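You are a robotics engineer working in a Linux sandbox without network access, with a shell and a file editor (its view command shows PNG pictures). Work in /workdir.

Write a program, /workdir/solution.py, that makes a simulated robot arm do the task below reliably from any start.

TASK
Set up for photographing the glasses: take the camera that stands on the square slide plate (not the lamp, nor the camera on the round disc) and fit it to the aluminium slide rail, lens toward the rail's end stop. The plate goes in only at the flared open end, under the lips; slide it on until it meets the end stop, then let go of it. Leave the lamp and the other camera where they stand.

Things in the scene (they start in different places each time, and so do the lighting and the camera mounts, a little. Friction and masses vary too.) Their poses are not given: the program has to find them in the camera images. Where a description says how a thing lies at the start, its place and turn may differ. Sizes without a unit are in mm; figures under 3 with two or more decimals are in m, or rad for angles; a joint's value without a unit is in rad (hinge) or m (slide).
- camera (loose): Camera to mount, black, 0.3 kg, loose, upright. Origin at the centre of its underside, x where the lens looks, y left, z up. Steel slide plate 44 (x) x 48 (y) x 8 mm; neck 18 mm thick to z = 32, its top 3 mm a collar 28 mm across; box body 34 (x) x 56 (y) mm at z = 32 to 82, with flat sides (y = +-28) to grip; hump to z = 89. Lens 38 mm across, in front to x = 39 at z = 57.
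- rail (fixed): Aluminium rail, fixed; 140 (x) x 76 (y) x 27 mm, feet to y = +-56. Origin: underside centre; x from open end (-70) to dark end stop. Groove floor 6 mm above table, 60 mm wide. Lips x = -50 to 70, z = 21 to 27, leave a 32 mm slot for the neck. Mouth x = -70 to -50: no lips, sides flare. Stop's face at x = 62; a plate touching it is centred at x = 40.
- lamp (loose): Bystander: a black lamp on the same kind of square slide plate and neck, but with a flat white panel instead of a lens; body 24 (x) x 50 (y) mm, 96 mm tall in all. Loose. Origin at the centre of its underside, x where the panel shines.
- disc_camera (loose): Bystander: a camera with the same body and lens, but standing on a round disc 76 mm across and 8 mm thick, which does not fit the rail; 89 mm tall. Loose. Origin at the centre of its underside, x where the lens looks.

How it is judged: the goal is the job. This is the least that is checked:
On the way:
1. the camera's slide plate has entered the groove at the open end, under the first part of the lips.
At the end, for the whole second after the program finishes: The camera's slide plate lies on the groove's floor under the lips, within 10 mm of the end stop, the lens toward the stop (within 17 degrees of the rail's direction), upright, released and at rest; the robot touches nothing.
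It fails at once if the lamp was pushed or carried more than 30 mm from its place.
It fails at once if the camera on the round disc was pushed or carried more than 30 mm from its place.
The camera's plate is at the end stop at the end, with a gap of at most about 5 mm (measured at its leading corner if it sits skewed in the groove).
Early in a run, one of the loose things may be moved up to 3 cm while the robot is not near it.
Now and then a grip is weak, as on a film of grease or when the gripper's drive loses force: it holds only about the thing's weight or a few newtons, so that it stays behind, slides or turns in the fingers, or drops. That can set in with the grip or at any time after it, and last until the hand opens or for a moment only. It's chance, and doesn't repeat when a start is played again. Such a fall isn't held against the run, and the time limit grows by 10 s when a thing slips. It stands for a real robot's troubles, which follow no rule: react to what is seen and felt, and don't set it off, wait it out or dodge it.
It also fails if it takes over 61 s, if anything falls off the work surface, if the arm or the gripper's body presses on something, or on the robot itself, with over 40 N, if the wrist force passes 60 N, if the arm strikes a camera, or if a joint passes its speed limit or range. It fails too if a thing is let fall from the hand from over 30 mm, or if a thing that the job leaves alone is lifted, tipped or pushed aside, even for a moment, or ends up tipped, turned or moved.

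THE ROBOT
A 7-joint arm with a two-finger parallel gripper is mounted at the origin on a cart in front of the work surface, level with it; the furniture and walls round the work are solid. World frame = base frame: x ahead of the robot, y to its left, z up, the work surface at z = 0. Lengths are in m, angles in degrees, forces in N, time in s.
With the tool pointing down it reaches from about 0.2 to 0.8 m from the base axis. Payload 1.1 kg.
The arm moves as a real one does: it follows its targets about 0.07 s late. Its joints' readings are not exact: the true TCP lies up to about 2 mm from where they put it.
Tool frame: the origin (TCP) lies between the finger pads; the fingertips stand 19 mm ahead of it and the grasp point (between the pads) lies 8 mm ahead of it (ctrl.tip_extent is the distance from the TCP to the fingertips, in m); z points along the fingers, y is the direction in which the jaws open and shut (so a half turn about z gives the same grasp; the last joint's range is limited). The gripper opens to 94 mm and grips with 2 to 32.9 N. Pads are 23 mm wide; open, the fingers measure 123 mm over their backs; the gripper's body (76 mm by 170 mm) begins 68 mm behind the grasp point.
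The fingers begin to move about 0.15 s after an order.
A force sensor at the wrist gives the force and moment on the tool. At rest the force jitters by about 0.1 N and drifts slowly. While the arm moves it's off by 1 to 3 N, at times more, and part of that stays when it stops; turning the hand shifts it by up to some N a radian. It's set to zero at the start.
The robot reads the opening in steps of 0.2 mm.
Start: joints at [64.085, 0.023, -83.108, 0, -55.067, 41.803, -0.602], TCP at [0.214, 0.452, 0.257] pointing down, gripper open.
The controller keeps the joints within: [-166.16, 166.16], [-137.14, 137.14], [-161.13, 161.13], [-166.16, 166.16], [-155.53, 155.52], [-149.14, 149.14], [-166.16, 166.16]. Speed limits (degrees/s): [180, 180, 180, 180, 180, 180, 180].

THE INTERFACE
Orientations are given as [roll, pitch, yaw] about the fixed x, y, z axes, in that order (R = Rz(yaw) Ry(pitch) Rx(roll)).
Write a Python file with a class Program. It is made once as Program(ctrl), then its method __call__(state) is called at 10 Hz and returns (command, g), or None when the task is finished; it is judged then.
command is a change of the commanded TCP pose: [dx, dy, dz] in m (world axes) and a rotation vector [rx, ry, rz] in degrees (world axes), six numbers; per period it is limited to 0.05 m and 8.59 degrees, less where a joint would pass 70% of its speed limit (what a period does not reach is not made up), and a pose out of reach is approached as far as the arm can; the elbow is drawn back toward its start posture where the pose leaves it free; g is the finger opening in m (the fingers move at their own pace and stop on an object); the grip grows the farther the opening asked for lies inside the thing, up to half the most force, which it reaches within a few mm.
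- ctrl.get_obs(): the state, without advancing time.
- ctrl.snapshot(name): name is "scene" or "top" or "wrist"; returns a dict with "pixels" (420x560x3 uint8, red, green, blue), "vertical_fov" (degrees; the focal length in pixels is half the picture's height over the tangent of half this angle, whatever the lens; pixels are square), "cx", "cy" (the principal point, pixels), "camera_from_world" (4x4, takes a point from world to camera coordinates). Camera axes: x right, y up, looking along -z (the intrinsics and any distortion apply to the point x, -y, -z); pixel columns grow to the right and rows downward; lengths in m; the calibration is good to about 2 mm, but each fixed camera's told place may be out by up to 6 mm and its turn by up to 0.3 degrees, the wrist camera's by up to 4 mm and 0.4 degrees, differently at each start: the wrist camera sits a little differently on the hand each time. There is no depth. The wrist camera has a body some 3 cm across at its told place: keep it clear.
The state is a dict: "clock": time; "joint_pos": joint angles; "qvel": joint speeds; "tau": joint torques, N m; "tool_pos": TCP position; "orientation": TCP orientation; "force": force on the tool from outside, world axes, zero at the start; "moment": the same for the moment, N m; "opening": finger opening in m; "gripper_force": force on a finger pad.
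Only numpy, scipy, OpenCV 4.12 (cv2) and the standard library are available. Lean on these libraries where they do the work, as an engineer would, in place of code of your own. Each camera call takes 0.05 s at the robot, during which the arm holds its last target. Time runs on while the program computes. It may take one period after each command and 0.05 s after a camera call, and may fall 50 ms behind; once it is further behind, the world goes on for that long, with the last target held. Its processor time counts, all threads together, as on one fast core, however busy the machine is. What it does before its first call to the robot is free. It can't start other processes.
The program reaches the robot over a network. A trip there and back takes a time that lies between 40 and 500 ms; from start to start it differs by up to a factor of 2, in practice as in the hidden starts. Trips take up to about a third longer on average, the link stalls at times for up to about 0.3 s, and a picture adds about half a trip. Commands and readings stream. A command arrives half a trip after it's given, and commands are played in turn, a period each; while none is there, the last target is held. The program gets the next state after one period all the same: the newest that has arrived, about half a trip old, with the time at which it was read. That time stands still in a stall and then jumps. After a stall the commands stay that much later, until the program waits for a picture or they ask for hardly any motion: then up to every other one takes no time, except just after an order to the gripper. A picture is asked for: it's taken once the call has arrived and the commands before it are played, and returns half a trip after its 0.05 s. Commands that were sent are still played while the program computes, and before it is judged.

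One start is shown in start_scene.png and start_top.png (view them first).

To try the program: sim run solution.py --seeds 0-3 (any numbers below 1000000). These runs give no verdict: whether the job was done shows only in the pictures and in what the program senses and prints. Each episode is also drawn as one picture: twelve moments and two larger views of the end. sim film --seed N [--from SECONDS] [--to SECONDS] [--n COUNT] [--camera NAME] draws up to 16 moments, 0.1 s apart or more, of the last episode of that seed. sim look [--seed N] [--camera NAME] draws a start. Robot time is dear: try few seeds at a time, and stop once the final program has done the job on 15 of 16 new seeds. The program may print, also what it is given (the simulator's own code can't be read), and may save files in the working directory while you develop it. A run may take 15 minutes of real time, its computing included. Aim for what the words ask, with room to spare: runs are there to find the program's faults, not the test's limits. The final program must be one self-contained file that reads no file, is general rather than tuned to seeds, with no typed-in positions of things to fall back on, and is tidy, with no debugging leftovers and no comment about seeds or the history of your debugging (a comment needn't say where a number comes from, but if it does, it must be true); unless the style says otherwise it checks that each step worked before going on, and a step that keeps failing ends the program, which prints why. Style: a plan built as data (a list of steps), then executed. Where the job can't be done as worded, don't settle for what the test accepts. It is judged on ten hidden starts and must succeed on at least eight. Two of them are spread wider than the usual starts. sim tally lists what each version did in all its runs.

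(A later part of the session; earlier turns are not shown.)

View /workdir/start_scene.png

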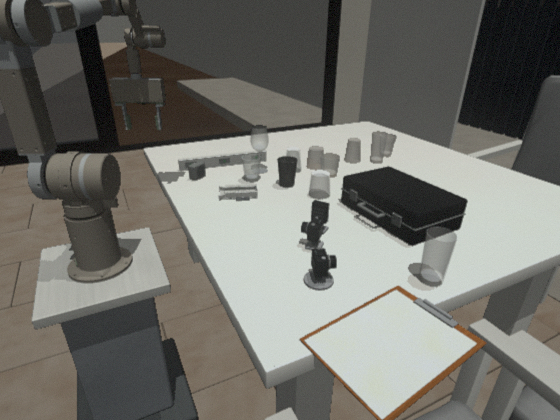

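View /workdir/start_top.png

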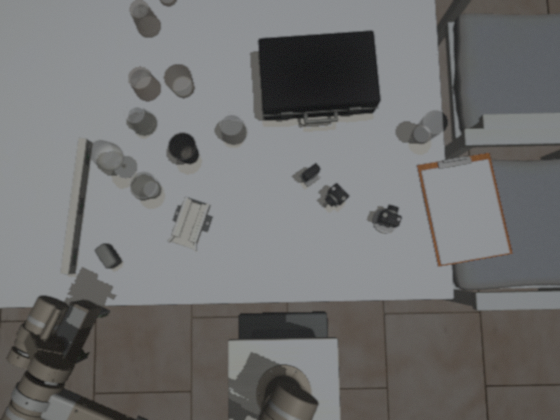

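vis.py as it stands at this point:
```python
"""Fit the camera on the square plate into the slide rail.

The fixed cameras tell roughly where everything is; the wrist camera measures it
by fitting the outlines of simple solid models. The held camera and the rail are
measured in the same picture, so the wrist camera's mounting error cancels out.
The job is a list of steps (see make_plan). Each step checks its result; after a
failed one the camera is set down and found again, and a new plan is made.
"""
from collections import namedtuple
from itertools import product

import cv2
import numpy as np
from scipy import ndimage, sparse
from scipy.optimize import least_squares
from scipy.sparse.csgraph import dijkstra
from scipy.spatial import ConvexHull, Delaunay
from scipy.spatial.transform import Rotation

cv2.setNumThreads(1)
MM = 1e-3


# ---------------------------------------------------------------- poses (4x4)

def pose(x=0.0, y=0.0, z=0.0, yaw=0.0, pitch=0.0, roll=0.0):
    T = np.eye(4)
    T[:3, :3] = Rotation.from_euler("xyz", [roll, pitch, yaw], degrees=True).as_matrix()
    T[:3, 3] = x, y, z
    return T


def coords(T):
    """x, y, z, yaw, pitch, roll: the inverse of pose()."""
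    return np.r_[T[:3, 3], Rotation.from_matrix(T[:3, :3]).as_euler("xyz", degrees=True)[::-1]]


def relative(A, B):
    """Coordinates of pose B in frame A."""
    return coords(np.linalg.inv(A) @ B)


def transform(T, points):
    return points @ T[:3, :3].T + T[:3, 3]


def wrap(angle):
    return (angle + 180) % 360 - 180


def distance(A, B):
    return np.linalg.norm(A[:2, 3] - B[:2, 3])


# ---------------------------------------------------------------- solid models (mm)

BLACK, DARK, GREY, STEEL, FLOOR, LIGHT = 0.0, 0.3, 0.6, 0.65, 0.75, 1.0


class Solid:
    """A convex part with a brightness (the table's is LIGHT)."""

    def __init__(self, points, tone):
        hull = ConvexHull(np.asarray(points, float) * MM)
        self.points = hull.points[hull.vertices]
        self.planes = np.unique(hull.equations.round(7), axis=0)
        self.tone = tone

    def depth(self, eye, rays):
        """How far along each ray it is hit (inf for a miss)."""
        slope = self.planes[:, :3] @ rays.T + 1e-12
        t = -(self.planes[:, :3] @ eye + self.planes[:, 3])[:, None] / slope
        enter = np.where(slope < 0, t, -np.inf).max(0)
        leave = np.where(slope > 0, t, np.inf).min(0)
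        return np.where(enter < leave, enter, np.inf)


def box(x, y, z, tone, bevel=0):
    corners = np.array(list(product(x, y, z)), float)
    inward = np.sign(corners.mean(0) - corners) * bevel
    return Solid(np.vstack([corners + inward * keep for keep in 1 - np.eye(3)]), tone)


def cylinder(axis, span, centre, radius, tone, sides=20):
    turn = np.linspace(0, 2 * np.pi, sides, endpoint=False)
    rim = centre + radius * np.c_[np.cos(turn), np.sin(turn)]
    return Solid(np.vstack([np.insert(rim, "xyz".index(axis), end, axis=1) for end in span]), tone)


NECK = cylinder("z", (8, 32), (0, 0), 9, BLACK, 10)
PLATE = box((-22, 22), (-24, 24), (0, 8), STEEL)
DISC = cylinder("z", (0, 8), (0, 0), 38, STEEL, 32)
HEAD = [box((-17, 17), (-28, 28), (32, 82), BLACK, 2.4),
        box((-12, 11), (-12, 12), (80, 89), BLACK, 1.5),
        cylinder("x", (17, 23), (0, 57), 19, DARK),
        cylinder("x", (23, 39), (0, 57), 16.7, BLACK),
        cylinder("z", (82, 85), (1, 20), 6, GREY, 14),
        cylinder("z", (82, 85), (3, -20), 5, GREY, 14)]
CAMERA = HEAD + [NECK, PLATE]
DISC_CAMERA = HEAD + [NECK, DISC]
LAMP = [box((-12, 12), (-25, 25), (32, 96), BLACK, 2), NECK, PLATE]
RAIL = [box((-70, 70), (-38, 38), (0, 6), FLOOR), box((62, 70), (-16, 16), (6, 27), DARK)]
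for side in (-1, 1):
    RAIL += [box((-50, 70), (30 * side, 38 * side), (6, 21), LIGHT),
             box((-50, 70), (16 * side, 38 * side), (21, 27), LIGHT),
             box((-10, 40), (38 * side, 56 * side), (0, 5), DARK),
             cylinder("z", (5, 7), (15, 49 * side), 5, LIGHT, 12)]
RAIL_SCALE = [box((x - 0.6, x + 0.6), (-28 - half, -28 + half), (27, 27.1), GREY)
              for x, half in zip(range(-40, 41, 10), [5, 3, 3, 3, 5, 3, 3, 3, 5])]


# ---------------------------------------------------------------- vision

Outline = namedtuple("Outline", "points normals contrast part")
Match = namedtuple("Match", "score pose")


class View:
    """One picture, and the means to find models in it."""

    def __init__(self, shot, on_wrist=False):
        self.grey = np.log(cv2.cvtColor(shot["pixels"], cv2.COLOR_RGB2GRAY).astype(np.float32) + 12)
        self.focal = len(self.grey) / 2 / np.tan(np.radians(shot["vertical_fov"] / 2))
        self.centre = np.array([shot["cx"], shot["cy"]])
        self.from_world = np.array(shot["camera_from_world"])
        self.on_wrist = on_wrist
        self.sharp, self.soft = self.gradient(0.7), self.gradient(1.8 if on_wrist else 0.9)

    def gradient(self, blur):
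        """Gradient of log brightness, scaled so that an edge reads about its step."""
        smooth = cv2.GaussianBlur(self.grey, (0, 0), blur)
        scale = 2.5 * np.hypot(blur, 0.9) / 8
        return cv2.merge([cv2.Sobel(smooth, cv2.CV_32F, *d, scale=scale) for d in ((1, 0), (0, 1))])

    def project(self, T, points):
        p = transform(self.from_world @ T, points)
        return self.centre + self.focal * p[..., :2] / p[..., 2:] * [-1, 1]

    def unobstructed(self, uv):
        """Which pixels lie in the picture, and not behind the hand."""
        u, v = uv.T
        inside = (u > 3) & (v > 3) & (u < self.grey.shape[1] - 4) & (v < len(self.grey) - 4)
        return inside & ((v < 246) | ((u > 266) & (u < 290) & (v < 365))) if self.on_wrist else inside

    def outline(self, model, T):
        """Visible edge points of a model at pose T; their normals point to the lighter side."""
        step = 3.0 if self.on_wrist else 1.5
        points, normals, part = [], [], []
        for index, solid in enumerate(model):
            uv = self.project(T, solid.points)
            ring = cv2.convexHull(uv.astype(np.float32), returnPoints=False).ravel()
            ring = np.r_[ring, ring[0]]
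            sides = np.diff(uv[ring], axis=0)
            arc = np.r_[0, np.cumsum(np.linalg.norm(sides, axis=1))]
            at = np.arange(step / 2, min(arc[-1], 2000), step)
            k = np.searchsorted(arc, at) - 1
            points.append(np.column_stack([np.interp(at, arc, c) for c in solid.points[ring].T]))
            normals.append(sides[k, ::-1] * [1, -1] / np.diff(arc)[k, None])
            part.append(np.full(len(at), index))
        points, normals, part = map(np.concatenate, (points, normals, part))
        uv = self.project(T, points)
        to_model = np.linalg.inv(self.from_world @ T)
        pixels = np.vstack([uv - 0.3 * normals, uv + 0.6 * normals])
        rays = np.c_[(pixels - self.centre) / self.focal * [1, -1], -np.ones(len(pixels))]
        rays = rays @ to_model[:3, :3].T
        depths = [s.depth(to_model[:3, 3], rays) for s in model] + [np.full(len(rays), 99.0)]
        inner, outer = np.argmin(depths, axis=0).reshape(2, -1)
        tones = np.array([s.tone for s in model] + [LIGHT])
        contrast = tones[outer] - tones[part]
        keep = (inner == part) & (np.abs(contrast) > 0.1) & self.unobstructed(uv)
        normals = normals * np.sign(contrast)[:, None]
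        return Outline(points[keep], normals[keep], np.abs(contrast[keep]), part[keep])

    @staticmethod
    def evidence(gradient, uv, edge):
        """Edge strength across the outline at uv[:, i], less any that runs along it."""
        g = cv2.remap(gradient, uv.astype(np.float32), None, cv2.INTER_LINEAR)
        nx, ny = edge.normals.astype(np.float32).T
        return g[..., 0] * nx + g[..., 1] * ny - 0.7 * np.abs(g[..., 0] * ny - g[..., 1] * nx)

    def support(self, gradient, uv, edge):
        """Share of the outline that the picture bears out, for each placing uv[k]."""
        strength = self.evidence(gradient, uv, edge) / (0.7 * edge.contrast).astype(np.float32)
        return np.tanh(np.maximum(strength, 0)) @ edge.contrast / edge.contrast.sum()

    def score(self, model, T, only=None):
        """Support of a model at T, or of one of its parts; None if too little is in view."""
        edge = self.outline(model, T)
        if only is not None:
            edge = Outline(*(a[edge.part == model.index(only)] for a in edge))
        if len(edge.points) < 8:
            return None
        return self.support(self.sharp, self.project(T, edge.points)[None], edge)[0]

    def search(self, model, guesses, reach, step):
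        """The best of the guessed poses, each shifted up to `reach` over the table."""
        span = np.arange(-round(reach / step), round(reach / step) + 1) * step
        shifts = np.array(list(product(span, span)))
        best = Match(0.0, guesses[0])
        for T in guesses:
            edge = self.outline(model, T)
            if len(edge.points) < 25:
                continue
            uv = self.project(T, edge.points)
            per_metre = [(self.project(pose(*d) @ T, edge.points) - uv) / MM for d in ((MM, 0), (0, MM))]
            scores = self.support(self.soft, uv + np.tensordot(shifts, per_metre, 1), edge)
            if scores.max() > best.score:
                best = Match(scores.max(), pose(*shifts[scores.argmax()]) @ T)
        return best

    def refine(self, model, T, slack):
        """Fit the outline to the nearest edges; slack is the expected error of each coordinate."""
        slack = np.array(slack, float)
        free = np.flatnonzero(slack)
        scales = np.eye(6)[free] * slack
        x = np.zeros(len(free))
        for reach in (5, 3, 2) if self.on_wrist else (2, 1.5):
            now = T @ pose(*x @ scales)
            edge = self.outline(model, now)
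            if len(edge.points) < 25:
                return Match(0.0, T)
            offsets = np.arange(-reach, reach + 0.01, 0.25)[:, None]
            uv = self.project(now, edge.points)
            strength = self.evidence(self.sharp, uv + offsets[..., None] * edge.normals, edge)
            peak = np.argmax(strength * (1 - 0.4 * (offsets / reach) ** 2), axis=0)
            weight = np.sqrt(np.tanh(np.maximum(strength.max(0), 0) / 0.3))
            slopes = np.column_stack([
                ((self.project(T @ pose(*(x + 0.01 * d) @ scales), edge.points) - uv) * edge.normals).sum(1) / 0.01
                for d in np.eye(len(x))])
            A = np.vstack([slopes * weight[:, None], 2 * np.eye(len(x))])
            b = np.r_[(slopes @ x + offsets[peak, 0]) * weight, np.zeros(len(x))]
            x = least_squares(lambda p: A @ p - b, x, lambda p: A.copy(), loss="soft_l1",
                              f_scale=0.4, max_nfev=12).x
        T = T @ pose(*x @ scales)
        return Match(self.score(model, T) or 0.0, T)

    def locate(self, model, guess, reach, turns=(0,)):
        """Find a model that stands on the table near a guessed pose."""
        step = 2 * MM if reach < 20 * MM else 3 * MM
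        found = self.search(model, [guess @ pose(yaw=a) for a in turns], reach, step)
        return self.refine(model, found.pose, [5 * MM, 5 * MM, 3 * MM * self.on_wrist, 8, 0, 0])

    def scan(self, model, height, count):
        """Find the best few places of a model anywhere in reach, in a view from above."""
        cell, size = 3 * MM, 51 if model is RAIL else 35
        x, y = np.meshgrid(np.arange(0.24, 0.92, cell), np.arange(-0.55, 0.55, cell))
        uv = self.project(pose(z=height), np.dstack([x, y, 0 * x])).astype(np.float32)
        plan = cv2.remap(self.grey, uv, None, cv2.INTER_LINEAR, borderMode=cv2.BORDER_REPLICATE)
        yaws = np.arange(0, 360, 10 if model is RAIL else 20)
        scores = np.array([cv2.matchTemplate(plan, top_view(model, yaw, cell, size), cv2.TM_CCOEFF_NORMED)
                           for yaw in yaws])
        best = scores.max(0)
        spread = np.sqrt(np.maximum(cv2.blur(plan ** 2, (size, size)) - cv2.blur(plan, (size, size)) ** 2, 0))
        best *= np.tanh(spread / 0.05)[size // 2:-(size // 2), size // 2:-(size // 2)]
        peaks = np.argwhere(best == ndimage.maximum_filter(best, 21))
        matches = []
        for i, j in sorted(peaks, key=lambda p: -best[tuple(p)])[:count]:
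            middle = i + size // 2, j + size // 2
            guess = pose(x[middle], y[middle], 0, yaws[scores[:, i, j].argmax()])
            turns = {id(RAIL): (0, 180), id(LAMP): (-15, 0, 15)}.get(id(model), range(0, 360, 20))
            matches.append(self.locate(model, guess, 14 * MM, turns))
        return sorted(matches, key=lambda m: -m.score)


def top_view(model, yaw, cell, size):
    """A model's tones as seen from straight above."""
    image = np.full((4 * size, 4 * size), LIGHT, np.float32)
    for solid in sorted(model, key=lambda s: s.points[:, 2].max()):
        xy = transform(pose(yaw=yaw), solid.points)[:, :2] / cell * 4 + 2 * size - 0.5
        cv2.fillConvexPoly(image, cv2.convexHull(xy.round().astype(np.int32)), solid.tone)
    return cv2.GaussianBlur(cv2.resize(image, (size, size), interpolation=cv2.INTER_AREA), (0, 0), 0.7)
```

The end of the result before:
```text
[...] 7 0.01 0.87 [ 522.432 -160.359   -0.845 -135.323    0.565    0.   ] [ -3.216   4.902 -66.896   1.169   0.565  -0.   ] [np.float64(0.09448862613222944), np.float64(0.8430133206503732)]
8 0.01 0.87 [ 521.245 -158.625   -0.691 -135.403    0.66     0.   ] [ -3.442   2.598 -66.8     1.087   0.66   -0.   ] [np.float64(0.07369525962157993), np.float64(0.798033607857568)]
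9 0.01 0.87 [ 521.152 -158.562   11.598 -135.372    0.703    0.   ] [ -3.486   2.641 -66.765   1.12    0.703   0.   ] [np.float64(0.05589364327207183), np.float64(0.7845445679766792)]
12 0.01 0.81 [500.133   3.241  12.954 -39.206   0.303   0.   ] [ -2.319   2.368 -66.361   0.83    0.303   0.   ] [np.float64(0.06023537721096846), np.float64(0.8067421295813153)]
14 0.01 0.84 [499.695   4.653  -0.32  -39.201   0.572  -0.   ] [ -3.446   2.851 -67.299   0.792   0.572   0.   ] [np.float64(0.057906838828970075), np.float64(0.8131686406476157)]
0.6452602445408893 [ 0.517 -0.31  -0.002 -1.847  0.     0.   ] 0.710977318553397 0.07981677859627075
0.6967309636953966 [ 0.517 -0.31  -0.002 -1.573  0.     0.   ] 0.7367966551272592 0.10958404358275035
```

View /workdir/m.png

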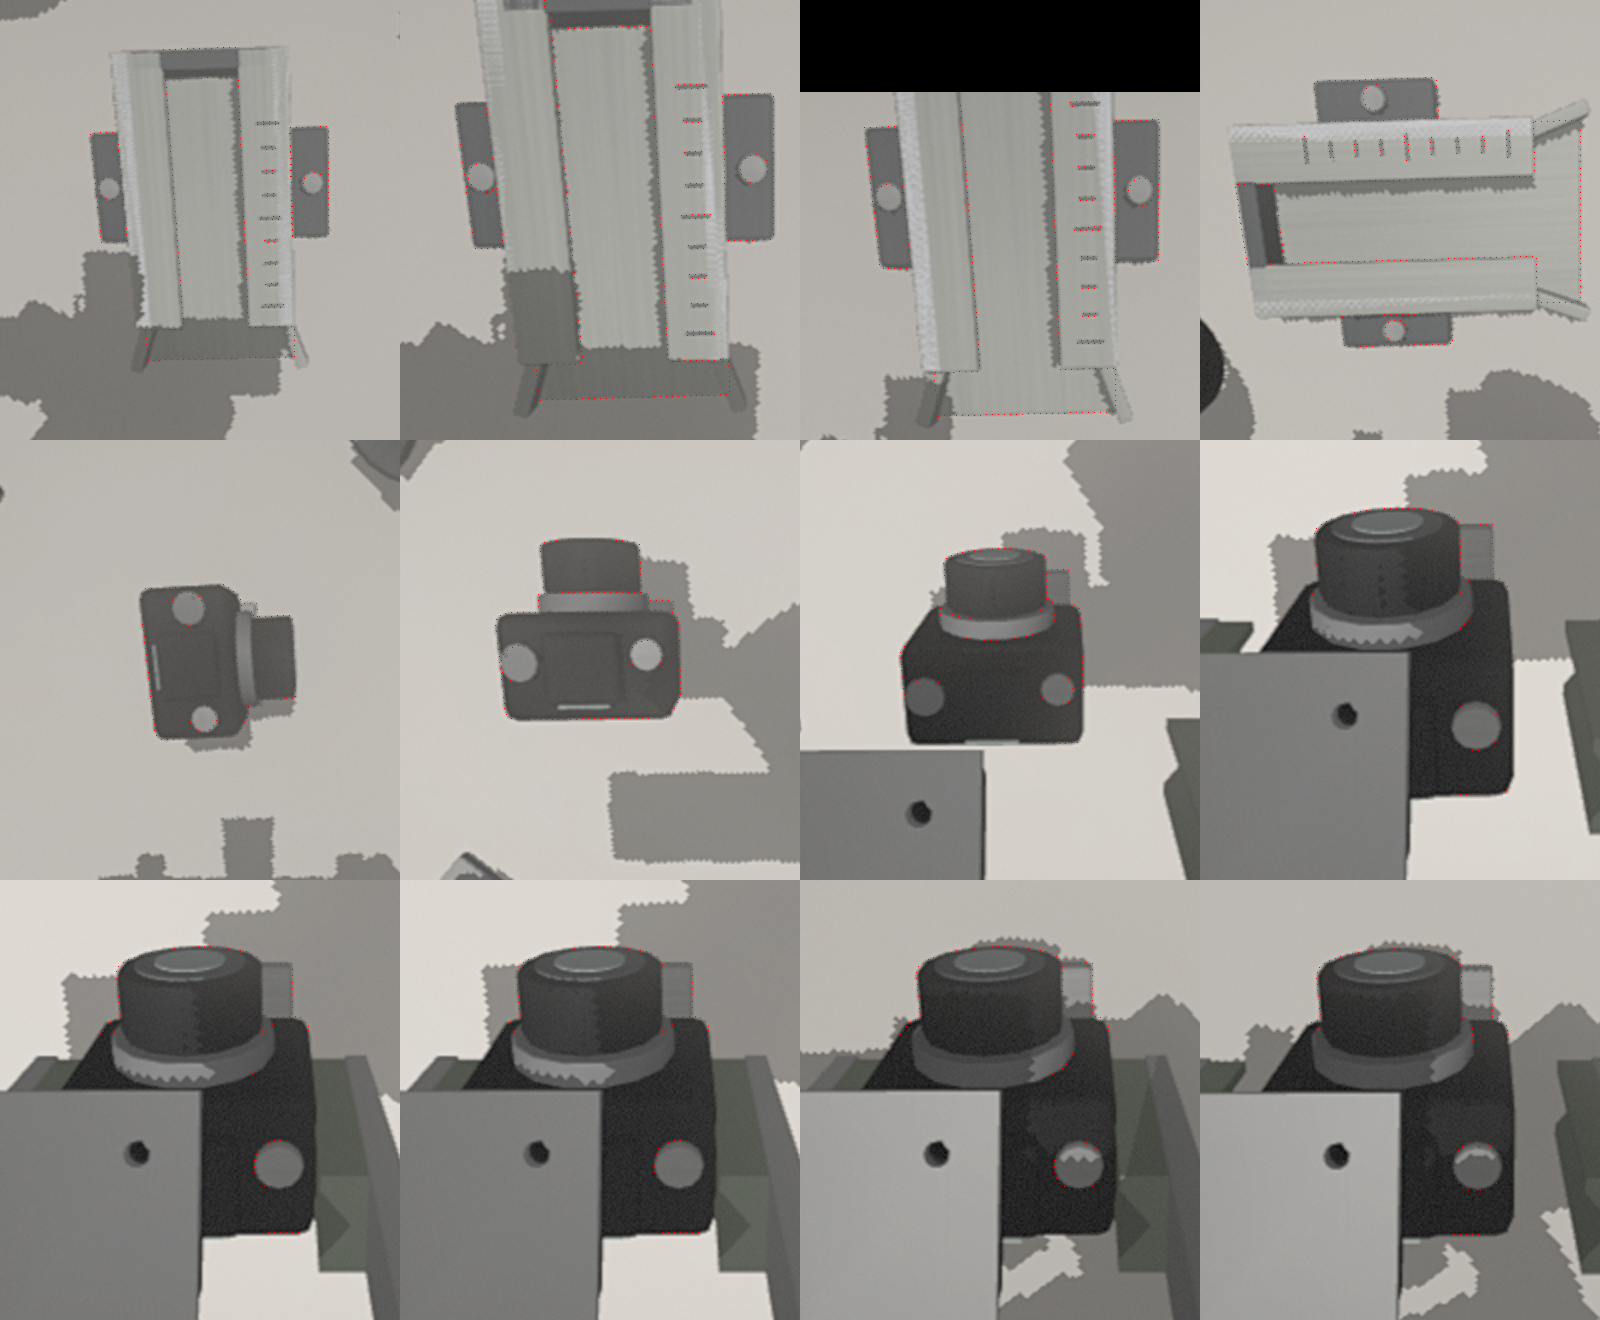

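```bash
cd /workdir; python3 - <<'E'
s=open('vis.py').read()
s=s.replace('''        self.sharp, self.soft =''','''        self.clear = np.pad(np.ones(np.subtract(self.grey.shape, 8), np.uint8), 4)
        if on_wrist:  # the hand fills the bottom of the picture, but for a gap between the fingers
            self.clear[246:] = 0
            self.clear[246:365, 266:290] = 1
        self.sharp, self.soft =''')
a=s.index('    def unobstructed');b=s.index('    def outline')
s=s[:a]+'''    def cover(self, model, T):
        """Ignore from now on what lies behind this model."""
        for solid in model:
            hull = cv2.convexHull(self.project(T, solid.points).round().astype(np.int32))
            cv2.fillConvexPoly(self.clear, hull, 0)
            cv2.polylines(self.clear, [hull], True, 0, 5)

'''+s[b:]
s=s.replace("        keep = (inner == part) & (np.abs(contrast) > 0.1) & self.unobstructed(uv)","        clear = ndimage.map_coordinates(self.clear, uv.T[::-1], order=0) > 0\n        keep = (inner == part) & (np.abs(contrast) > 0.1) & clear")
s=s.replace("; None if too little is in view.",  "; 0 if too little is in view.").replace("            return None\n        return self.support","            return 0.0\n        return self.support").replace("self.score(model, T) or 0.0","self.score(model, T)")
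s=s.replace("def scan(self, model, height, count):","def scan(self, model, height, turns):").replace("[:count]","[:5]")
s=s.replace("            turns = {id(RAIL): (0, 180), id(LAMP): (-15, 0, 15)}.get(id(model), range(0, 360, 20))\n","")
s=s.replace("        cell, size = 3 * MM, 51 if model is RAIL else 35\n","        cell = 3 * MM\n        half = int(max(np.abs(s.points[:, :2]).max() for s in model) / cell) + 3\n        size = 2 * half + 1\n")
s=s.replace("np.arange(0, 360, 10 if model is RAIL else 20)","np.arange(0, 360, 10)").replace("[size // 2:-(size // 2), size // 2:-(size // 2)]","[half:-half, half:-half]").replace("i + size // 2, j + size // 2","i + half, j + half")
s=s.replace('''    def scan(''','''    def disc_evidence(self, T):
        """Positive if the camera at T seems to stand on the disc, negative if on the plate."""
        return self.score(DISC_CAMERA, T, DISC) - self.score(CAMERA, T, PLATE)

    def scan(''')
open('vis.py','w').write(s)
E
cat > ctl.py <<'E'


# ---------------------------------------------------------------- geometry of the job

BODY_WIDTH = 56 * MM
FINGER_THICKNESS = 14.5 * MM
GRIP_X, GRIP_Z = 2 * MM, 66 * MM    # the TCP in the frame of the camera it holds
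SWEPT_RADIUS = 46 * MM              # of the held camera and the fingers
HOVER_Z, LOOK_Z = 0.135, 0.27       # TCP heights: just above the things, and for an overview
CARRY_Z, LEAP_Z = 15 * MM, 0.12     # plate heights: low, so a drop is harmless, or over the things
FLOOR_Z = 6 * MM
STAGE_X, MOUTH_X, RESTING_X, SEAT_X = -118 * MM, -80 * MM, -60 * MM, 40 * MM    # plate centre along the rail
TWIST_LIMIT = 160                   # of the last joint, with a margin
FINGERS = [box((-14, 10), (28 * side, 43 * side), (47, 120), BLACK) for side in (-1, 1)]


def bearing(xy):
    return np.degrees(np.arctan2(xy[..., 1], xy[..., 0]))


def twist(T):
    """About the last joint's angle (negated) when the hand has pose T."""
    return wrap(coords(T)[3] - bearing(T[:2, 3]))


def upright(T, z):
    x, y, _, yaw = coords(T)[:4]
    return pose(x, y, z, yaw)


def footprint(model, T, above=0.0):
    """Points round the convex outline, seen from above, of the parts that rise over a height."""
    xy = transform(T, np.vstack([s.points for s in model if s.points[:, 2].max() > above]))[:, :2]
    corners = xy[ConvexHull(xy).vertices]
    sides = zip(corners, np.roll(corners, -1, axis=0))
    return np.vstack([np.linspace(a, b, 2 + int(np.linalg.norm(b - a) / (3 * MM))) for a, b in sides])


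def low_route(start, goal, bystanders, rail):
    """Camera poses that lead round the bystanders and the rail, or None if there's no safe way.

    The route keeps between the known things and the robot, where the table is bare.
    """
    cell = 6 * MM
    ends = np.array([start[:2, 3], goal[:2, 3]])
    known = np.vstack([ends] + [T[:2, 3] for _, T in bystanders])
    nearer = np.c_[np.maximum(known[:, 0] - 0.15, 0.31), known[:, 1]]
    area = np.vstack([p + d for p in np.vstack([known, nearer]) for d in product((-0.03, 0.03), repeat=2)])
    axes = [np.arange(lo, hi, cell) for lo, hi in zip(area.min(0), area.max(0))]
    nodes = np.array(list(product(*axes)))
    nodes = nodes[Delaunay(area).find_simplex(nodes) >= 0]
    things = KDTree(np.vstack([footprint(*b) for b in bystanders]))
    rail_edge = KDTree(footprint(RAIL, rail))
    in_rail = Delaunay(rail_edge.data)

    def room(xy):
        to_rail = rail_edge.query(xy)[0] * (in_rail.find_simplex(xy) < 0)
        return np.minimum(things.query(xy)[0] - SWEPT_RADIUS, to_rail - 33 * MM)

    cost = 1 + (np.maximum(0.05 - room(nodes), 0) / 0.015) ** 3
    tree = KDTree(nodes)
    i, j = tree.query_pairs(2.3 * cell, output_type="ndarray").T
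    graph = sparse.csr_matrix((np.linalg.norm(nodes[i] - nodes[j], axis=1) * (cost[i] + cost[j]), (i, j)),
                              shape=(len(nodes),) * 2)
    first, last = tree.query(ends)[1]
    toward_goal = dijkstra(graph, directed=False, indices=last, return_predecessors=True)[1]
    chain = [first]
    while chain[-1] != last:
        chain.append(toward_goal[chain[-1]])
    xy = np.vstack([ends[0], nodes[chain[1:-1]], ends[1]])
    xy[1:-1] = ndimage.uniform_filter1d(xy, 3, axis=0)[1:-1]

    turning = np.cumsum(np.clip(room(xy[1:]) / 0.02, 1e-3, 1))    # turn where there is room
    twists = np.interp(np.r_[0, turning], (0, turning[-1]), (twist(start), twist(goal)))
    route = [pose(*p, goal[2, 3], bearing(p) + a) for p, a in zip(xy, twists)]
    held, plate = (np.pad(footprint(m, np.eye(4)), ((0, 0), (0, 1))) for m in (CAMERA + FINGERS, [PLATE]))
    gaps = np.array([min(things.query(transform(T, held)[:, :2])[0].min(),
                         rail_edge.query(transform(T, plate)[:, :2])[0].min()) for T in route])
    return route if gaps.min() > min(14 * MM, gaps[0] - 3 * MM) and gaps.min() > 3 * MM else None


# ---------------------------------------------------------------- the arm

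class StepFailed(Exception):
    pass


def require(condition, problem):
    if not condition:
        raise StepFailed(problem)


class Arm:
    """Streams hand motions. The hand's frame: at the TCP, z up, x toward the wrist camera."""

    PERIOD = 0.1
    TURN_RATE = 80
    HAND_TO_TOOL = pose(yaw=180, roll=180)

    def __init__(self, ctrl, state):
        self.ctrl, self.state = ctrl, state
        self.target = self.measured()
        self.opening = state["opening"]
        self.wrist_mount = None

    def measured(self):
        return pose(*self.state["tool_pos"], *self.state["orientation"][::-1]) @ self.HAND_TO_TOOL

    def look(self):
        """A wrist picture, and where the hand was for it. The first must be taken at rest."""
        view = View(self.ctrl.snapshot("wrist"), on_wrist=True)
        self.state = self.ctrl.get_obs()
        if self.wrist_mount is None:
            self.wrist_mount = view.from_world @ self.measured()
        return view, np.linalg.inv(view.from_world) @ self.wrist_mount

    def gripping(self):
        return abs(self.state["opening"] - BODY_WIDTH) < 3 * MM

    def step_to(self, T):
        turn = Rotation.from_matrix(T[:3, :3] @ self.target[:3, :3].T).as_rotvec(degrees=True)
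        command = np.r_[T[:3, 3] - self.target[:3, 3], turn]
        self.target = T
        yield command, self.opening

    def wait(self, periods, until=lambda: False):
        """Hold still for some periods, or until a condition is met; returns whether it was."""
        for _ in range(periods):
            if until():
                break
            yield from self.step_to(self.target)
        return until()

    def move(self, *poses, speed=0.3, guard=None):
        """Move smoothly through hand poses, turning the way that the last joint allows."""
        poses = [self.target, *poses]
        require(all(abs(twist(T)) < TWIST_LIMIT + 4 for T in poses[1:]), "the wrist can't turn that far")
        path = np.array([coords(T) for T in poses])
        turns = np.array([twist(T) for T in poses])
        path[:, 3] = turns + bearing(path)
        legs = np.diff(path, axis=0)
        rotation = np.hypot(np.maximum(np.abs(legs[:, 3]), np.abs(np.diff(turns))), legs[:, 4])
        durations = np.maximum(np.linalg.norm(legs[:, :3], axis=1) / speed, rotation / self.TURN_RATE)
        times = np.r_[0, np.cumsum(durations + 1e-6)]
        path[:, 3] = turns
        ticks = np.linspace(0, times[-1], int(times[-1] / self.PERIOD) + 2)
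        samples = np.column_stack([np.interp(ticks, times, c) for c in path.T])
        ramp = 5 if speed > 0.12 else 3
        samples = np.pad(samples, ((ramp // 2,) * 2, (0, 0)), mode="edge")
        for sample in ndimage.uniform_filter1d(samples, ramp, axis=0, mode="nearest")[1:]:
            if guard:
                guard()
            sample[3] += bearing(sample)
            yield from self.step_to(pose(*sample))

    def settle(self, guard=None):
        """Wait until the arm has come to rest at its target."""
        def arrived():
            if guard:
                guard()
            error = relative(self.target, self.measured())
            return np.linalg.norm(error[:3]) < 2.5 * MM and np.abs(self.state["qvel"]).max() < 1.5

        return (yield from self.wait(14, arrived))

    def force_guard(self, limit):
        """A guard that fails the step when the force changes by more than a limit."""
        before = np.array(self.state["force"])
        return lambda: require(np.linalg.norm(self.state["force"] - before) < limit, "it ran into something")

    def set_fingers(self, opening, until):
        self.opening = opening
        return (yield from self.wait(25, until))


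# ---------------------------------------------------------------- the plan

Step = namedtuple("Step", "action arguments", defaults=[()])

FIRST_LOOK = [Step("survey"), Step("inspect_rail"), Step("find_camera")]
RECOVER = [Step("set_down"), Step("let_go"), Step("find_camera")]
PICK_UP = [Step("hover"), Step("grasp"), Step("lift")]
SLIDE_HOME = [Step("slide_to_stop"), Step("let_go"), Step("find_camera")]
MOUNT = PICK_UP + [Step("carry", (0,)), Step("enter_mouth")] + SLIDE_HOME
FINISH_SLIDE = [Step("hover"), Step("grasp")] + SLIDE_HOME
MAX_FAILURES = 4


def in_groove(camera, rail):
    x, y, _, yaw = relative(rail, camera)[:4]
    return RESTING_X < x < SEAT_X + 10 * MM and abs(y) < 10 * MM and abs(yaw) < 17


def from_behind(camera):
    """Whether the wrist's range rules out a grasp with the wrist camera on the lens's side."""
    return abs(twist(camera)) > TWIST_LIMIT - 2


def make_plan(camera, rail):
    """The steps that remain, given where the camera stands; none once it is seated."""
    if in_groove(camera, rail):
        return [] if relative(rail, camera)[0] > SEAT_X - 2.5 * MM else FINISH_SLIDE
    if from_behind(camera):
        return PICK_UP + [Step("carry", (90,))] + RECOVER
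    return MOUNT


class Program:
    def __init__(self, ctrl):
        self.ctrl = ctrl
        self.arm = None
        self.rail = self.camera = self.disc_camera = self.lamp = None    # world poses
        self.grip = None         # the camera in the hand's frame when grasped; None while not held
        self.held = None         # the same, as last seen
        self.grip_height = 0.0   # of the TCP over the plate's underside when grasped
        self.side_bias = 0.0     # how far to the left of the jaws' middle the wrist camera sees it
        self.commands = self.run()

    def __call__(self, state):
        self.arm = self.arm or Arm(self.ctrl, state)
        self.arm.state = state
        return next(self.commands, None)

    def run(self):
        plan, attempts = list(FIRST_LOOK), Counter()
        while plan:
            step = plan.pop(0)
            attempts[step.action] += 1
            try:
                yield from getattr(self, step.action)(*step.arguments)
            except StepFailed as problem:
                print(f"{self.arm.state['clock']:.1f} s: {step.action} failed: {problem}")
                attempts[step.action, "failed"] += 1
                if attempts[step.action, "failed"] == MAX_FAILURES:
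                    print(f"Giving up: {step.action} keeps failing.")
                    return
                plan = [step] + plan if step in FIRST_LOOK or step.action == "let_go" else list(RECOVER)
            plan = plan or list(make_plan(self.camera, self.rail))
            if plan and attempts["grasp"] > MAX_FAILURES + 1 and self.grip is None:
                print("Giving up: the camera is still not seated after repeated tries.")
                return
        x, y, _, yaw = relative(self.rail, self.camera)[:4]
        print(f"Camera mounted: {(SEAT_X - x) / MM:.1f} mm from the stop, "
              f"{y / MM:.1f} mm off centre, turned {yaw:.1f} degrees.")

    # ------------------------------------------------------------ looking

    def survey(self):
        """Find all four things roughly with the fixed cameras."""
        top, scene = (View(self.ctrl.snapshot(name)) for name in ("top", "scene"))
        self.arm.look()
        rail = top.scan(RAIL, 8 * MM, (0, 180))[0]
        require(rail.score > 0.25, "the rail is not in sight")
        cameras = top.scan(CAMERA, 70 * MM, range(0, 360, 20))
        cameras = cameras[:1] + [m for m in cameras if distance(m.pose, cameras[0].pose) > 0.05][:1]
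        require(len(cameras) == 2 and cameras[1].score > 0.35, "the two cameras are not in sight")
        lamps = [m for m in top.scan(LAMP, 80 * MM, (-15, 0, 15))
                 if all(distance(m.pose, c.pose) > 0.05 for c in cameras)]
        require(lamps and lamps[0].score > 0.35, "the lamp is not in sight")
        cameras.sort(key=lambda m: scene.disc_evidence(scene.locate(HEAD, m.pose, 14 * MM).pose))
        self.rail, self.lamp = rail.pose, lamps[0].pose
        self.camera, self.disc_camera = (m.pose for m in cameras)
        yield from self.arm.wait(1)

    def inspect_rail(self):
        yield from self.arm.move(self.rail @ pose(-0.06, z=0.24), speed=0.35)
        yield from self.arm.wait(1)
        view, _ = self.arm.look()
        rail = view.locate(RAIL + RAIL_SCALE, self.rail, 24 * MM, (-6, 0, 6, 174, 180, 186))
        require(rail.score > 0.35, "the rail is not where it seemed to be")
        self.rail = upright(rail.pose, 0)

    def find_camera(self):
        """Look at the camera and its neighbours from above; any of them may have moved."""
        mounted = in_groove(self.camera, self.rail)
        if mounted:
            spot = upright(self.camera, 0.16) @ pose(-0.055)
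        else:
            spot = upright(self.grasp_pose(), LOOK_Z)
            backed_off = spot @ pose(-0.04)
            if abs(twist(backed_off)) < TWIST_LIMIT and np.linalg.norm(backed_off[:2, 3]) < 0.75:
                spot = backed_off
        yield from self.arm.move(spot, speed=0.35)
        yield from self.arm.wait(1)
        view, _ = self.arm.look()
        guess = upright(self.camera, FLOOR_Z * mounted)
        camera = view.locate(HEAD, guess, 42 * MM, range(-30, 31, 10))
        if camera.score < 0.6:
            camera = max(camera, view.locate(HEAD, guess, 75 * MM, range(0, 360, 12)), key=lambda m: m.score)
        require(camera.score > 0.5, "no upright camera stands where it was last seen")
        self.camera = camera.pose
        if mounted:
            self.update_rail(view)
        else:
            self.update_bystanders(view)
            self.check_base(view)

    def check_base(self, view):
        if view.disc_evidence(self.camera) > 0.35 and view.score(DISC_CAMERA, self.camera, DISC) > 0.45:
            self.camera, self.disc_camera = self.disc_camera, self.camera
            raise StepFailed("this camera stands on the disc")

    def update_bystanders(self, view):
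        view.cover(HEAD, self.camera)
        for name, model in (("disc_camera", DISC_CAMERA), ("lamp", LAMP)):
            guess = upright(getattr(self, name), 0)
            match = view.locate(model, guess, 39 * MM, (-20, -10, 0, 10, 20))
            if match.score > 0.55 and len(view.outline(model, match.pose).points) > 50:
                setattr(self, name, match.pose)

    def update_rail(self, view):
        view.cover(HEAD, self.camera)
        rail = view.locate(RAIL + RAIL_SCALE, self.rail, 6 * MM, (-2, 0, 2))
        require(rail.score > 0.3, "the rail can't be made out")
        self.rail = upright(rail.pose, 0)

    def see_held(self, pitches=(0,), drops=(0,)):
        """Measure the camera's pose in the hand; returns the picture and the fit's score."""
        view, hand = self.arm.look()
        pivot = pose(GRIP_X, 0, GRIP_Z - 8 * MM)
        guesses = [hand @ self.grip @ pose(z=-drop) @ pivot @ pose(pitch=pitch) @ np.linalg.inv(pivot)
                   for pitch, drop in product(pitches, drops)]
        rough = sorted((view.search(CAMERA, [g], 12 * MM, 2 * MM) for g in guesses), key=lambda m: -m.score)
        match = max((view.refine(CAMERA, m.pose, [5 * MM, 5 * MM, 6 * MM, 3, 8, 0]) for m in rough[:4]),
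                    key=lambda m: m.score)
        if match.score > 0.5:
            self.camera, self.held = match.pose, np.linalg.inv(hand) @ match.pose
        return view, match.score

    def check_held(self):
        """See that the camera still sits in the fingers as it was grasped."""
        view, score = self.see_held()
        require(score > 0.5 and self.arm.gripping(), "the camera has slipped out of place")
        x, _, z, _, pitch, _ = relative(self.grip, self.held)
        require(abs(x) < 6 * MM and abs(z) < 3 * MM and abs(pitch) < 3.5,
                f"the camera has slipped {np.hypot(x, z) / MM:.0f} mm and {abs(pitch):.0f} degrees")
        return view

    # ------------------------------------------------------------ handling

    def grasp_pose(self):
        reverse = 180 * from_behind(self.camera)
        z = GRIP_Z + FLOOR_Z * in_groove(self.camera, self.rail)
        return upright(self.camera, z) @ pose(GRIP_X, yaw=reverse) @ pose(y=-self.side_bias)

    def hand_for(self, camera):
        """The hand pose that puts the held camera, upright, at a pose."""
        x, y, _, yaw = coords(self.held)[:4]
        drop = self.grip_height + (self.grip - self.held)[2, 3]
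        return camera @ np.linalg.inv(pose(x, y, -drop, 180 * round(yaw / 180)))

    def holding_guard(self, limit):
        """A guard that fails the step when the camera is lost or meets an obstacle."""
        force_guard = self.arm.force_guard(limit)

        def guard():
            require(self.arm.gripping(), "the camera has left the fingers")
            self.camera = self.arm.measured() @ self.held
            require(self.arm.state["gripper_force"] > 8, "the grip has gone weak")
            force_guard()

        return guard

    def hover(self):
        """Stand just above the grasp and measure the camera closely."""
        spot = upright(self.grasp_pose(), HOVER_Z + 10 * MM)
        yield from self.arm.move(spot)
        yield from self.arm.wait(1)
        view, _ = self.arm.look()
        camera = view.locate(HEAD, self.camera, 10 * MM, (-4, 0, 4))
        require(camera.score > 0.5, "the camera is not below the hand")
        self.camera = camera.pose
        if not in_groove(self.camera, self.rail):
            self.check_base(view)
        require(abs(wrap(twist(self.grasp_pose()) - twist(spot))) < 20, "it must be grasped from the other side")

    def grasp(self):
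        goal = self.grasp_pose()
        around = np.vstack([footprint(model, np.linalg.inv(goal) @ T, above=40 * MM)
                            for model, T in self.bystanders()])
        free = np.abs(around[np.abs(around[:, 0]) < 18 * MM, 1]).min(initial=1) - FINGER_THICKNESS
        require(free > BODY_WIDTH / 2, "a neighbour leaves no room for the fingers")
        self.arm.opening = np.clip(free + BODY_WIDTH / 2, 66 * MM, 86 * MM)
        guard = self.arm.force_guard(9)
        yield from self.arm.move(upright(goal, goal[2, 3] + 45 * MM), goal, speed=0.1, guard=guard)
        require((yield from self.arm.settle(guard)), "the hand did not reach the camera")
        yield from self.arm.set_fingers(40 * MM, lambda: self.arm.state["opening"] < BODY_WIDTH + 1.5 * MM)
        yield from self.arm.wait(1)
        self.grip = self.held = np.linalg.inv(goal) @ self.camera
        _, score = self.see_held()
        self.grip = self.held
        self.grip_height = self.arm.state["tool_pos"][2] - (goal[2, 3] - GRIP_Z)
        require(self.arm.gripping() and score > 0.5, "the fingers did not close on the camera's sides")
        self.side_bias = self.grip[1, 3]

    def lift(self):
        yield from self.arm.move(self.arm.target @ pose(z=CARRY_Z), speed=0.08, guard=self.holding_guard(15))
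        yield from self.arm.wait(2)
        self.check_held()

    def bystanders(self):
        return [(LAMP, self.lamp), (DISC_CAMERA, self.disc_camera)]

    def carry(self, turn):
        """Bring the camera in front of the rail, turned from the rail's direction by so much."""
        goal = self.rail @ pose(STAGE_X, z=CARRY_Z)
        start = self.arm.target @ np.linalg.inv(self.hand_for(np.eye(4)))
        if turn:
            goal = goal @ pose(-0.02, yaw=min(turn, -turn, key=lambda a: -abs(twist(goal @ pose(yaw=a)))))
        to_hand = self.hand_for(np.eye(4))
        route = low_route(start, goal, self.bystanders(), self.rail, to_hand)
        guard = self.holding_guard(12)
        if route:
            yield from self.arm.move(*route, speed=0.18, guard=guard)
        else:
            for T in (upright(start, LEAP_Z), upright(goal, LEAP_Z), goal):
                yield from self.arm.move(T @ to_hand, speed=0.25, guard=guard)
        yield from self.arm.wait(2)
        self.check_held_at = self.check_held()

    def enter_mouth(self):
        """Lower the plate's front into the mouth, where there are no lips."""
        self.update_rail(self.check_held_at)
        guard = self.holding_guard(10)
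        above, inside = (self.hand_for(self.rail @ pose(MOUTH_X, z=z)) for z in (CARRY_Z, FLOOR_Z + 1.5 * MM))
        yield from self.arm.move(above, speed=0.07, guard=guard)
        yield from self.arm.move(inside, speed=0.03, guard=guard)
        yield from self.arm.settle(guard)
        self.update_rail(self.check_held())
        _, y, _, yaw = relative(self.rail, self.camera)[:4]
        require(abs(y) < 5 * MM and abs(yaw) < 5, "the plate is not in line with the groove")

    def slide_to_stop(self):
        def along(x):
            return self.hand_for(self.rail @ pose(x, z=FLOOR_Z + 1.5 * MM))

        def resisted():
            return (before - self.arm.state["force"]) @ self.rail[:3, 0] > 3

        before = np.array(self.arm.state["force"])
        guard = self.holding_guard(18)
        for x, speed in ((-60 * MM, 0.03), (SEAT_X - 8 * MM, 0.06), (SEAT_X + 1 * MM, 0.02)):
            if x > relative(self.rail, self.camera)[0]:
                yield from self.arm.move(along(x), speed=speed, guard=guard)
        for beyond in (1, 3, 5):
            yield from self.arm.move(along(SEAT_X + beyond * MM), speed=0.02, guard=guard)
            if (yield from self.arm.wait(8, resisted)):
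                break
        require(resisted(), "the end stop was not felt")
        require(relative(self.rail, self.arm.measured() @ self.held)[0] > SEAT_X - 6 * MM,
                "the plate stuck short of the stop")

    def set_down(self):
        """Stand the camera, if still held, on the groove's floor or on bare table."""
        if self.grip is None:
            return
        self.arm.look()
        if not self.arm.gripping():
            return
        self.see_held(range(-48, 49, 12), (0, 8 * MM, 16 * MM))
        to_hand = np.linalg.inv(self.held @ pose(z=0))
        x, y = relative(self.rail, self.camera)[:2]
        if in_groove(self.camera, self.rail):
            yield from self.arm.move(self.arm.measured(), speed=0.05)
            return
        lift = self.camera[2, 3] - (self.grip[2, 3] + self.grip_height)
        spot = upright(self.camera, 0)
        to_hand = np.linalg.inv(pose(z=-self.grip[2, 3] - self.grip_height) @ self.held)
        if abs(y) < 0.06 and STAGE_X + 15 * MM < x < 0:
            spot = self.rail @ pose(STAGE_X)
            yield from self.arm.move(pose(*(spot - self.camera)[:2, 3]) @ self.arm.target, speed=0.06)
        if abs(coords(self.camera)[4]) > 5:
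            yield from self.arm.move(spot @ pose(z=8 * MM) @ to_hand, speed=0.05)
        yield from self.arm.move(spot @ to_hand, speed=0.06)
        yield from self.arm.settle()
        self.camera = spot

    def let_go(self):
        """Open the fingers and rise clear of the things."""
        opening = max(self.arm.opening, 76 * MM)
        opened = yield from self.arm.set_fingers(opening, lambda: self.arm.state["opening"] > opening - 6 * MM)
        require(opened, "the fingers did not open")
        self.grip = None
        if self.arm.target[2, 3] < HOVER_Z:
            yield from self.arm.move(upright(self.arm.target, HOVER_Z + 10 * MM), speed=0.2)
E
python3 - <<'E'
s=open('/workdir/vis.py').read()+open('/workdir/ctl.py').read()
s=s.replace("import namedtuple","import Counter, namedtuple").replace("ConvexHull, Delaunay","ConvexHull, Delaunay, KDTree")
# route in terms of hand poses
s=s.replace('''def low_route(start, goal, bystanders, rail):
    """Camera poses that lead round the bystanders and the rail, or None if there's no safe way.
''','''def low_route(start, goal, held, bystanders, rail):
    """Hand poses that take the held camera round the bystanders and the rail; None if unsafe.
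''')
s=s.replace('''    held, plate = (np.pad(footprint(m, np.eye(4)), ((0, 0), (0, 1))) for m in (CAMERA + FINGERS, [PLATE]))
    gaps = np.array([min(things.query(transform(T, held)''','''    load, plate = (np.pad(footprint(m, held), ((0, 0), (0, 1))) for m in (CAMERA + FINGERS, [PLATE]))
    gaps = np.array([min(things.query(transform(T, load)''')
a=s.index("    def carry(");b=s.index("    def enter_mouth")
s=s[:a]+'''    def carry(self, to_regrasp):
        """Bring the camera in front of the rail: in line with it, or sideways to be regrasped."""
        start, goal = self.arm.target, self.hand_for(self.rail @ pose(STAGE_X, z=CARRY_Z))
        if to_regrasp:
            place = (self.rail @ pose(STAGE_X - 0.01))[:2, 3]
            goal = pose(*place, start[2, 3], bearing(place) + np.copysign(80, twist(start)))
        route = low_route(start, goal, self.held, self.bystanders(), self.rail)
        guard = self.holding_guard(12)
        if route:
            yield from self.arm.move(*route[1:], speed=0.18, guard=guard)
        else:
            for T in (start @ pose(z=LEAP_Z - CARRY_Z), goal @ pose(z=LEAP_Z - CARRY_Z), goal):
                yield from self.arm.move(T, speed=0.25, guard=guard)
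        yield from self.arm.wait(2)
        if not to_regrasp:
            self.update_rail(self.check_held())

'''+s[b:]
s=s.replace("        self.update_rail(self.check_held_at)\n","").replace('Step("carry", (0,))','Step("carry", (False,))').replace('Step("carry", (90,))','Step("carry", (True,))')
s=s.replace("        to_hand = np.linalg.inv(self.held @ pose(z=0))\n","").replace("        lift = self.camera[2, 3] - (self.grip[2, 3] + self.grip_height)\n","")
open('/workdir/solution.py','w').write(s)
E
cat > dbgtail.py <<'E'


# ---- development wrapper
import pickle, time
np.set_printoptions(precision=1,suppress=True,linewidth=170)
_P=Program
def _c(T): return coords(T)*[1e3,1e3,1e3,1,1,1]
class _C:
    def __init__(s,c,p): s.c=c;s.p=p
    def get_obs(s): return s.c.get_obs()
    def snapshot(s,n):
        d=s.c.snapshot(n); pickle.dump(('shot',n,d,s.p.cur,dict(camera=s.p.camera,rail=s.p.rail,lamp=s.p.lamp,disc=s.p.disc_camera,grip=s.p.grip),s.c.get_obs()),s.p.f); s.p.f.flush(); return d
class Program(_P):
    def __init__(s,c):
        n=f'/workdir/data/run_{time.time_ns()%10**12}.pkl'; print(n); s.f=open(n,'wb'); s.cur=''
        super().__init__(_C(c,s))
        for a in 'survey inspect_rail find_camera hover grasp lift carry enter_mouth slide_to_stop set_down let_go'.split():
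            def w(*x,a=a,f=getattr(s,a)):
                s.cur=a
                yield from f(*x)
                e=''
                if a in('survey','find_camera'): e=f'cam {_c(s.camera)[:4]} rail {_c(s.rail)[[0,1,3]]} lamp {_c(s.lamp)[:2]} disc {_c(s.disc_camera)[:2]}'
                elif s.grip is not None: e=f'held {_c(s.held)[:5]} inrail {_c(np.linalg.inv(s.rail)@s.camera)[:5]} F {s.arm.state["force"]}'
                print(f"{s.arm.state['clock']:.1f} {a} {e}")
            setattr(s,a,w)
    def __call__(s,st):
        r=super().__call__(st); pickle.dump(('st',s.cur,st,s.arm.target,s.rail,s.arm.opening),s.f); s.f.flush(); return r
E
cat > go.sh <<'E'
cat solution.py dbgtail.py > dbg.py; sim run dbg.py --seeds $1
E
sh go.sh 1-2
```

```text
seed 1: ran (24.74 s, 0.47 s of it while the program computed)
  peaks (forces smoothed over 0.04 s; joint_speed as a share of its limit): {'wrist_N': 5.57, 'joint_speed': 0.39}
  printed:
    /workdir/data/run_368599284285.pkl
    1.5 survey cam [ 488.6 -143.7    0.  -136.9] rail [673.9 216.   42. ] lamp [ 651.4 -123.9] disc [ 513.1 -303.2]
    3.9 inspect_rail 
    7.1 find_camera cam [ 521.8 -162.5   -2.6 -135.6] rail [675.1 211.   42.5] lamp [ 651.4 -123.9] disc [ 524.1 -313.5]
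    8.5 hover 
    10.9 grasp held [ -3.3   2.7 -66.8   0.5   0.9] inrail [-362.7 -173.3   -0.5 -177.1    0.8] F [-0.6  1.7 -1.3]
    11.9 lift held [ -3.3   2.6 -66.6   0.6   1. ] inrail [-362.9 -173.    14.7 -177.1    0.9] F [-0.6  1.5 -2.8]
    15.2 carry held [ -3.3   2.7 -66.8   0.4   0.9] inrail [-118.3    0.    18.3    0.6    0.7] F [-0.3 -0.3 -2.5]
    17.2 enter_mouth held [ -3.2   2.7 -66.7   0.5   0.9] inrail [-78.7   0.6   8.1   0.2   0.7] F [-0.3  0.2 -2.4]
    20.9 slide_to_stop held [ -3.2   2.7 -66.7   0.5   0.9] inrail [38.3  0.6  6.7  0.5  1.1] F [-4.  -3.1 -2.1]
    22.2 let_go 
    23.3 find_camera cam [702.9 236.7   4.9  42.5] rail [675.2 211.1  42.6] lamp [ 651.4 -123.9] disc [ 524.1 -313.5]
    Camera mounted: 2.3 mm from the stop, 0.1 mm off centre, turned -0.1 degrees.
seed 2: ran (42.98 s, 0.57 s of it while the program computed)
  peaks (forces smoothed over 0.04 s; joint_speed as a share of its limit): {'wrist_N': 6.39, 'joint_speed': 0.43}
  printed:
    /workdir/data/run_368599215545.pkl
    1.5 survey cam [ 642.9  -76.7    0.  -178.9] rail [463.1  77.1 -17.2] lamp [ 505.1 -101.1] disc [ 516.2 -260.7]
    3.5 inspect_rail 
    5.2 find_camera cam [ 649.4  -67.9   -7.  -178.4] rail [456.1  74.9 -16.9] lamp [ 505.1 -101.1] disc [ 516.2 -260.7]
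    6.5 hover 
    8.8 grasp held [  2.4  -0.4 -69.9 179.9   1.3] inrail [ 226.6  -79.6   -3.6 -162.     1.4] F [ 0.5 -0.6  1.9]
    9.8 lift held [  2.4  -0.4 -69.9 179.9   1.3] inrail [ 225.9  -79.7   10.8 -162.1    1.3] F [-0.4 -0.4 -3.2]
    13.7 carry held [  2.4  -0.4 -69.9 179.9   1.3] inrail [-128.6    2.2   52.5  -64.6    1.3] F [ 0.1 -0.5 -4.2]
    15.3 set_down held [  2.4  -0.4 -69.7 179.8   1.3] inrail [-128.9    2.9    0.   -64.6    0. ] F [-1.4 -0.7  6. ]
    16.6 let_go 
    20.0 find_camera cam [330.8 123.9  -4.6 -80.9] rail [456.1  74.9 -16.9] lamp [ 505.1 -101.1] disc [ 516.2 -260.7]
    21.3 hover 
    23.7 grasp held [ -2.8  -0.8 -67.6   0.4   1. ] inrail [-134.8   12.2   -1.1  -63.3    0.8] F [-0.9 -0.3  0.2]
    24.6 lift held [ -2.9  -0.8 -67.8   0.4   1. ] inrail [-135.    12.2   13.4  -63.4    0.8] F [-0.5 -0.5 -3.5]
    26.5 carry held [ -2.9  -0.7 -67.7   0.4   1. ] inrail [-119.1    1.4   16.7    0.7    0.7] F [-0.6 -0.3 -3.7]
    28.6 enter_mouth held [ -3.   -0.7 -67.7   0.4   1. ] inrail [-79.6   0.8   7.4   0.2   0.9] F [-0.2 -0.3 -3.3]
    32.2 slide_to_stop held [ -3.   -0.7 -67.7   0.4   1. ] inrail [38.3 -0.7  6.2  0.5  1.3] F [-4.9  0.8 -3.6]
    33.5 let_go 
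    34.7 find_camera cam [491.6  65.    3.5 -16.4] rail [455.9  75.8 -17. ] lamp [ 505.1 -101.1] disc [ 516.2 -260.7]
    35.8 hover 
    38.3 grasp held [ -3.9  -0.5 -68.    0.1   1.4] inrail [34.8  0.6  4.3  0.8  1.4] F [-0.5  0.2  0.5]
    39.2 slide_to_stop held [ -3.9  -0.5 -68.    0.1   1.4] inrail [37.6 -0.2  5.1  0.2  1.7] F [-4.   1.2 -4.3]
    40.5 let_go 
    41.6 find_camera cam [491.9  64.1   3.2 -16.3] rail [456.   75.7 -16.9] lamp [ 505.1 -101.1] disc [ 516.2 -260.7]
    Camera mounted: 2.3 mm from the stop, -0.7 mm off centre, turned 0.6 degrees.
seed 1 drawn, picture: /workdir/pics/film_17_1.png
seed 2 drawn, picture: /workdir/pics/film_17_2.png
2 run
```

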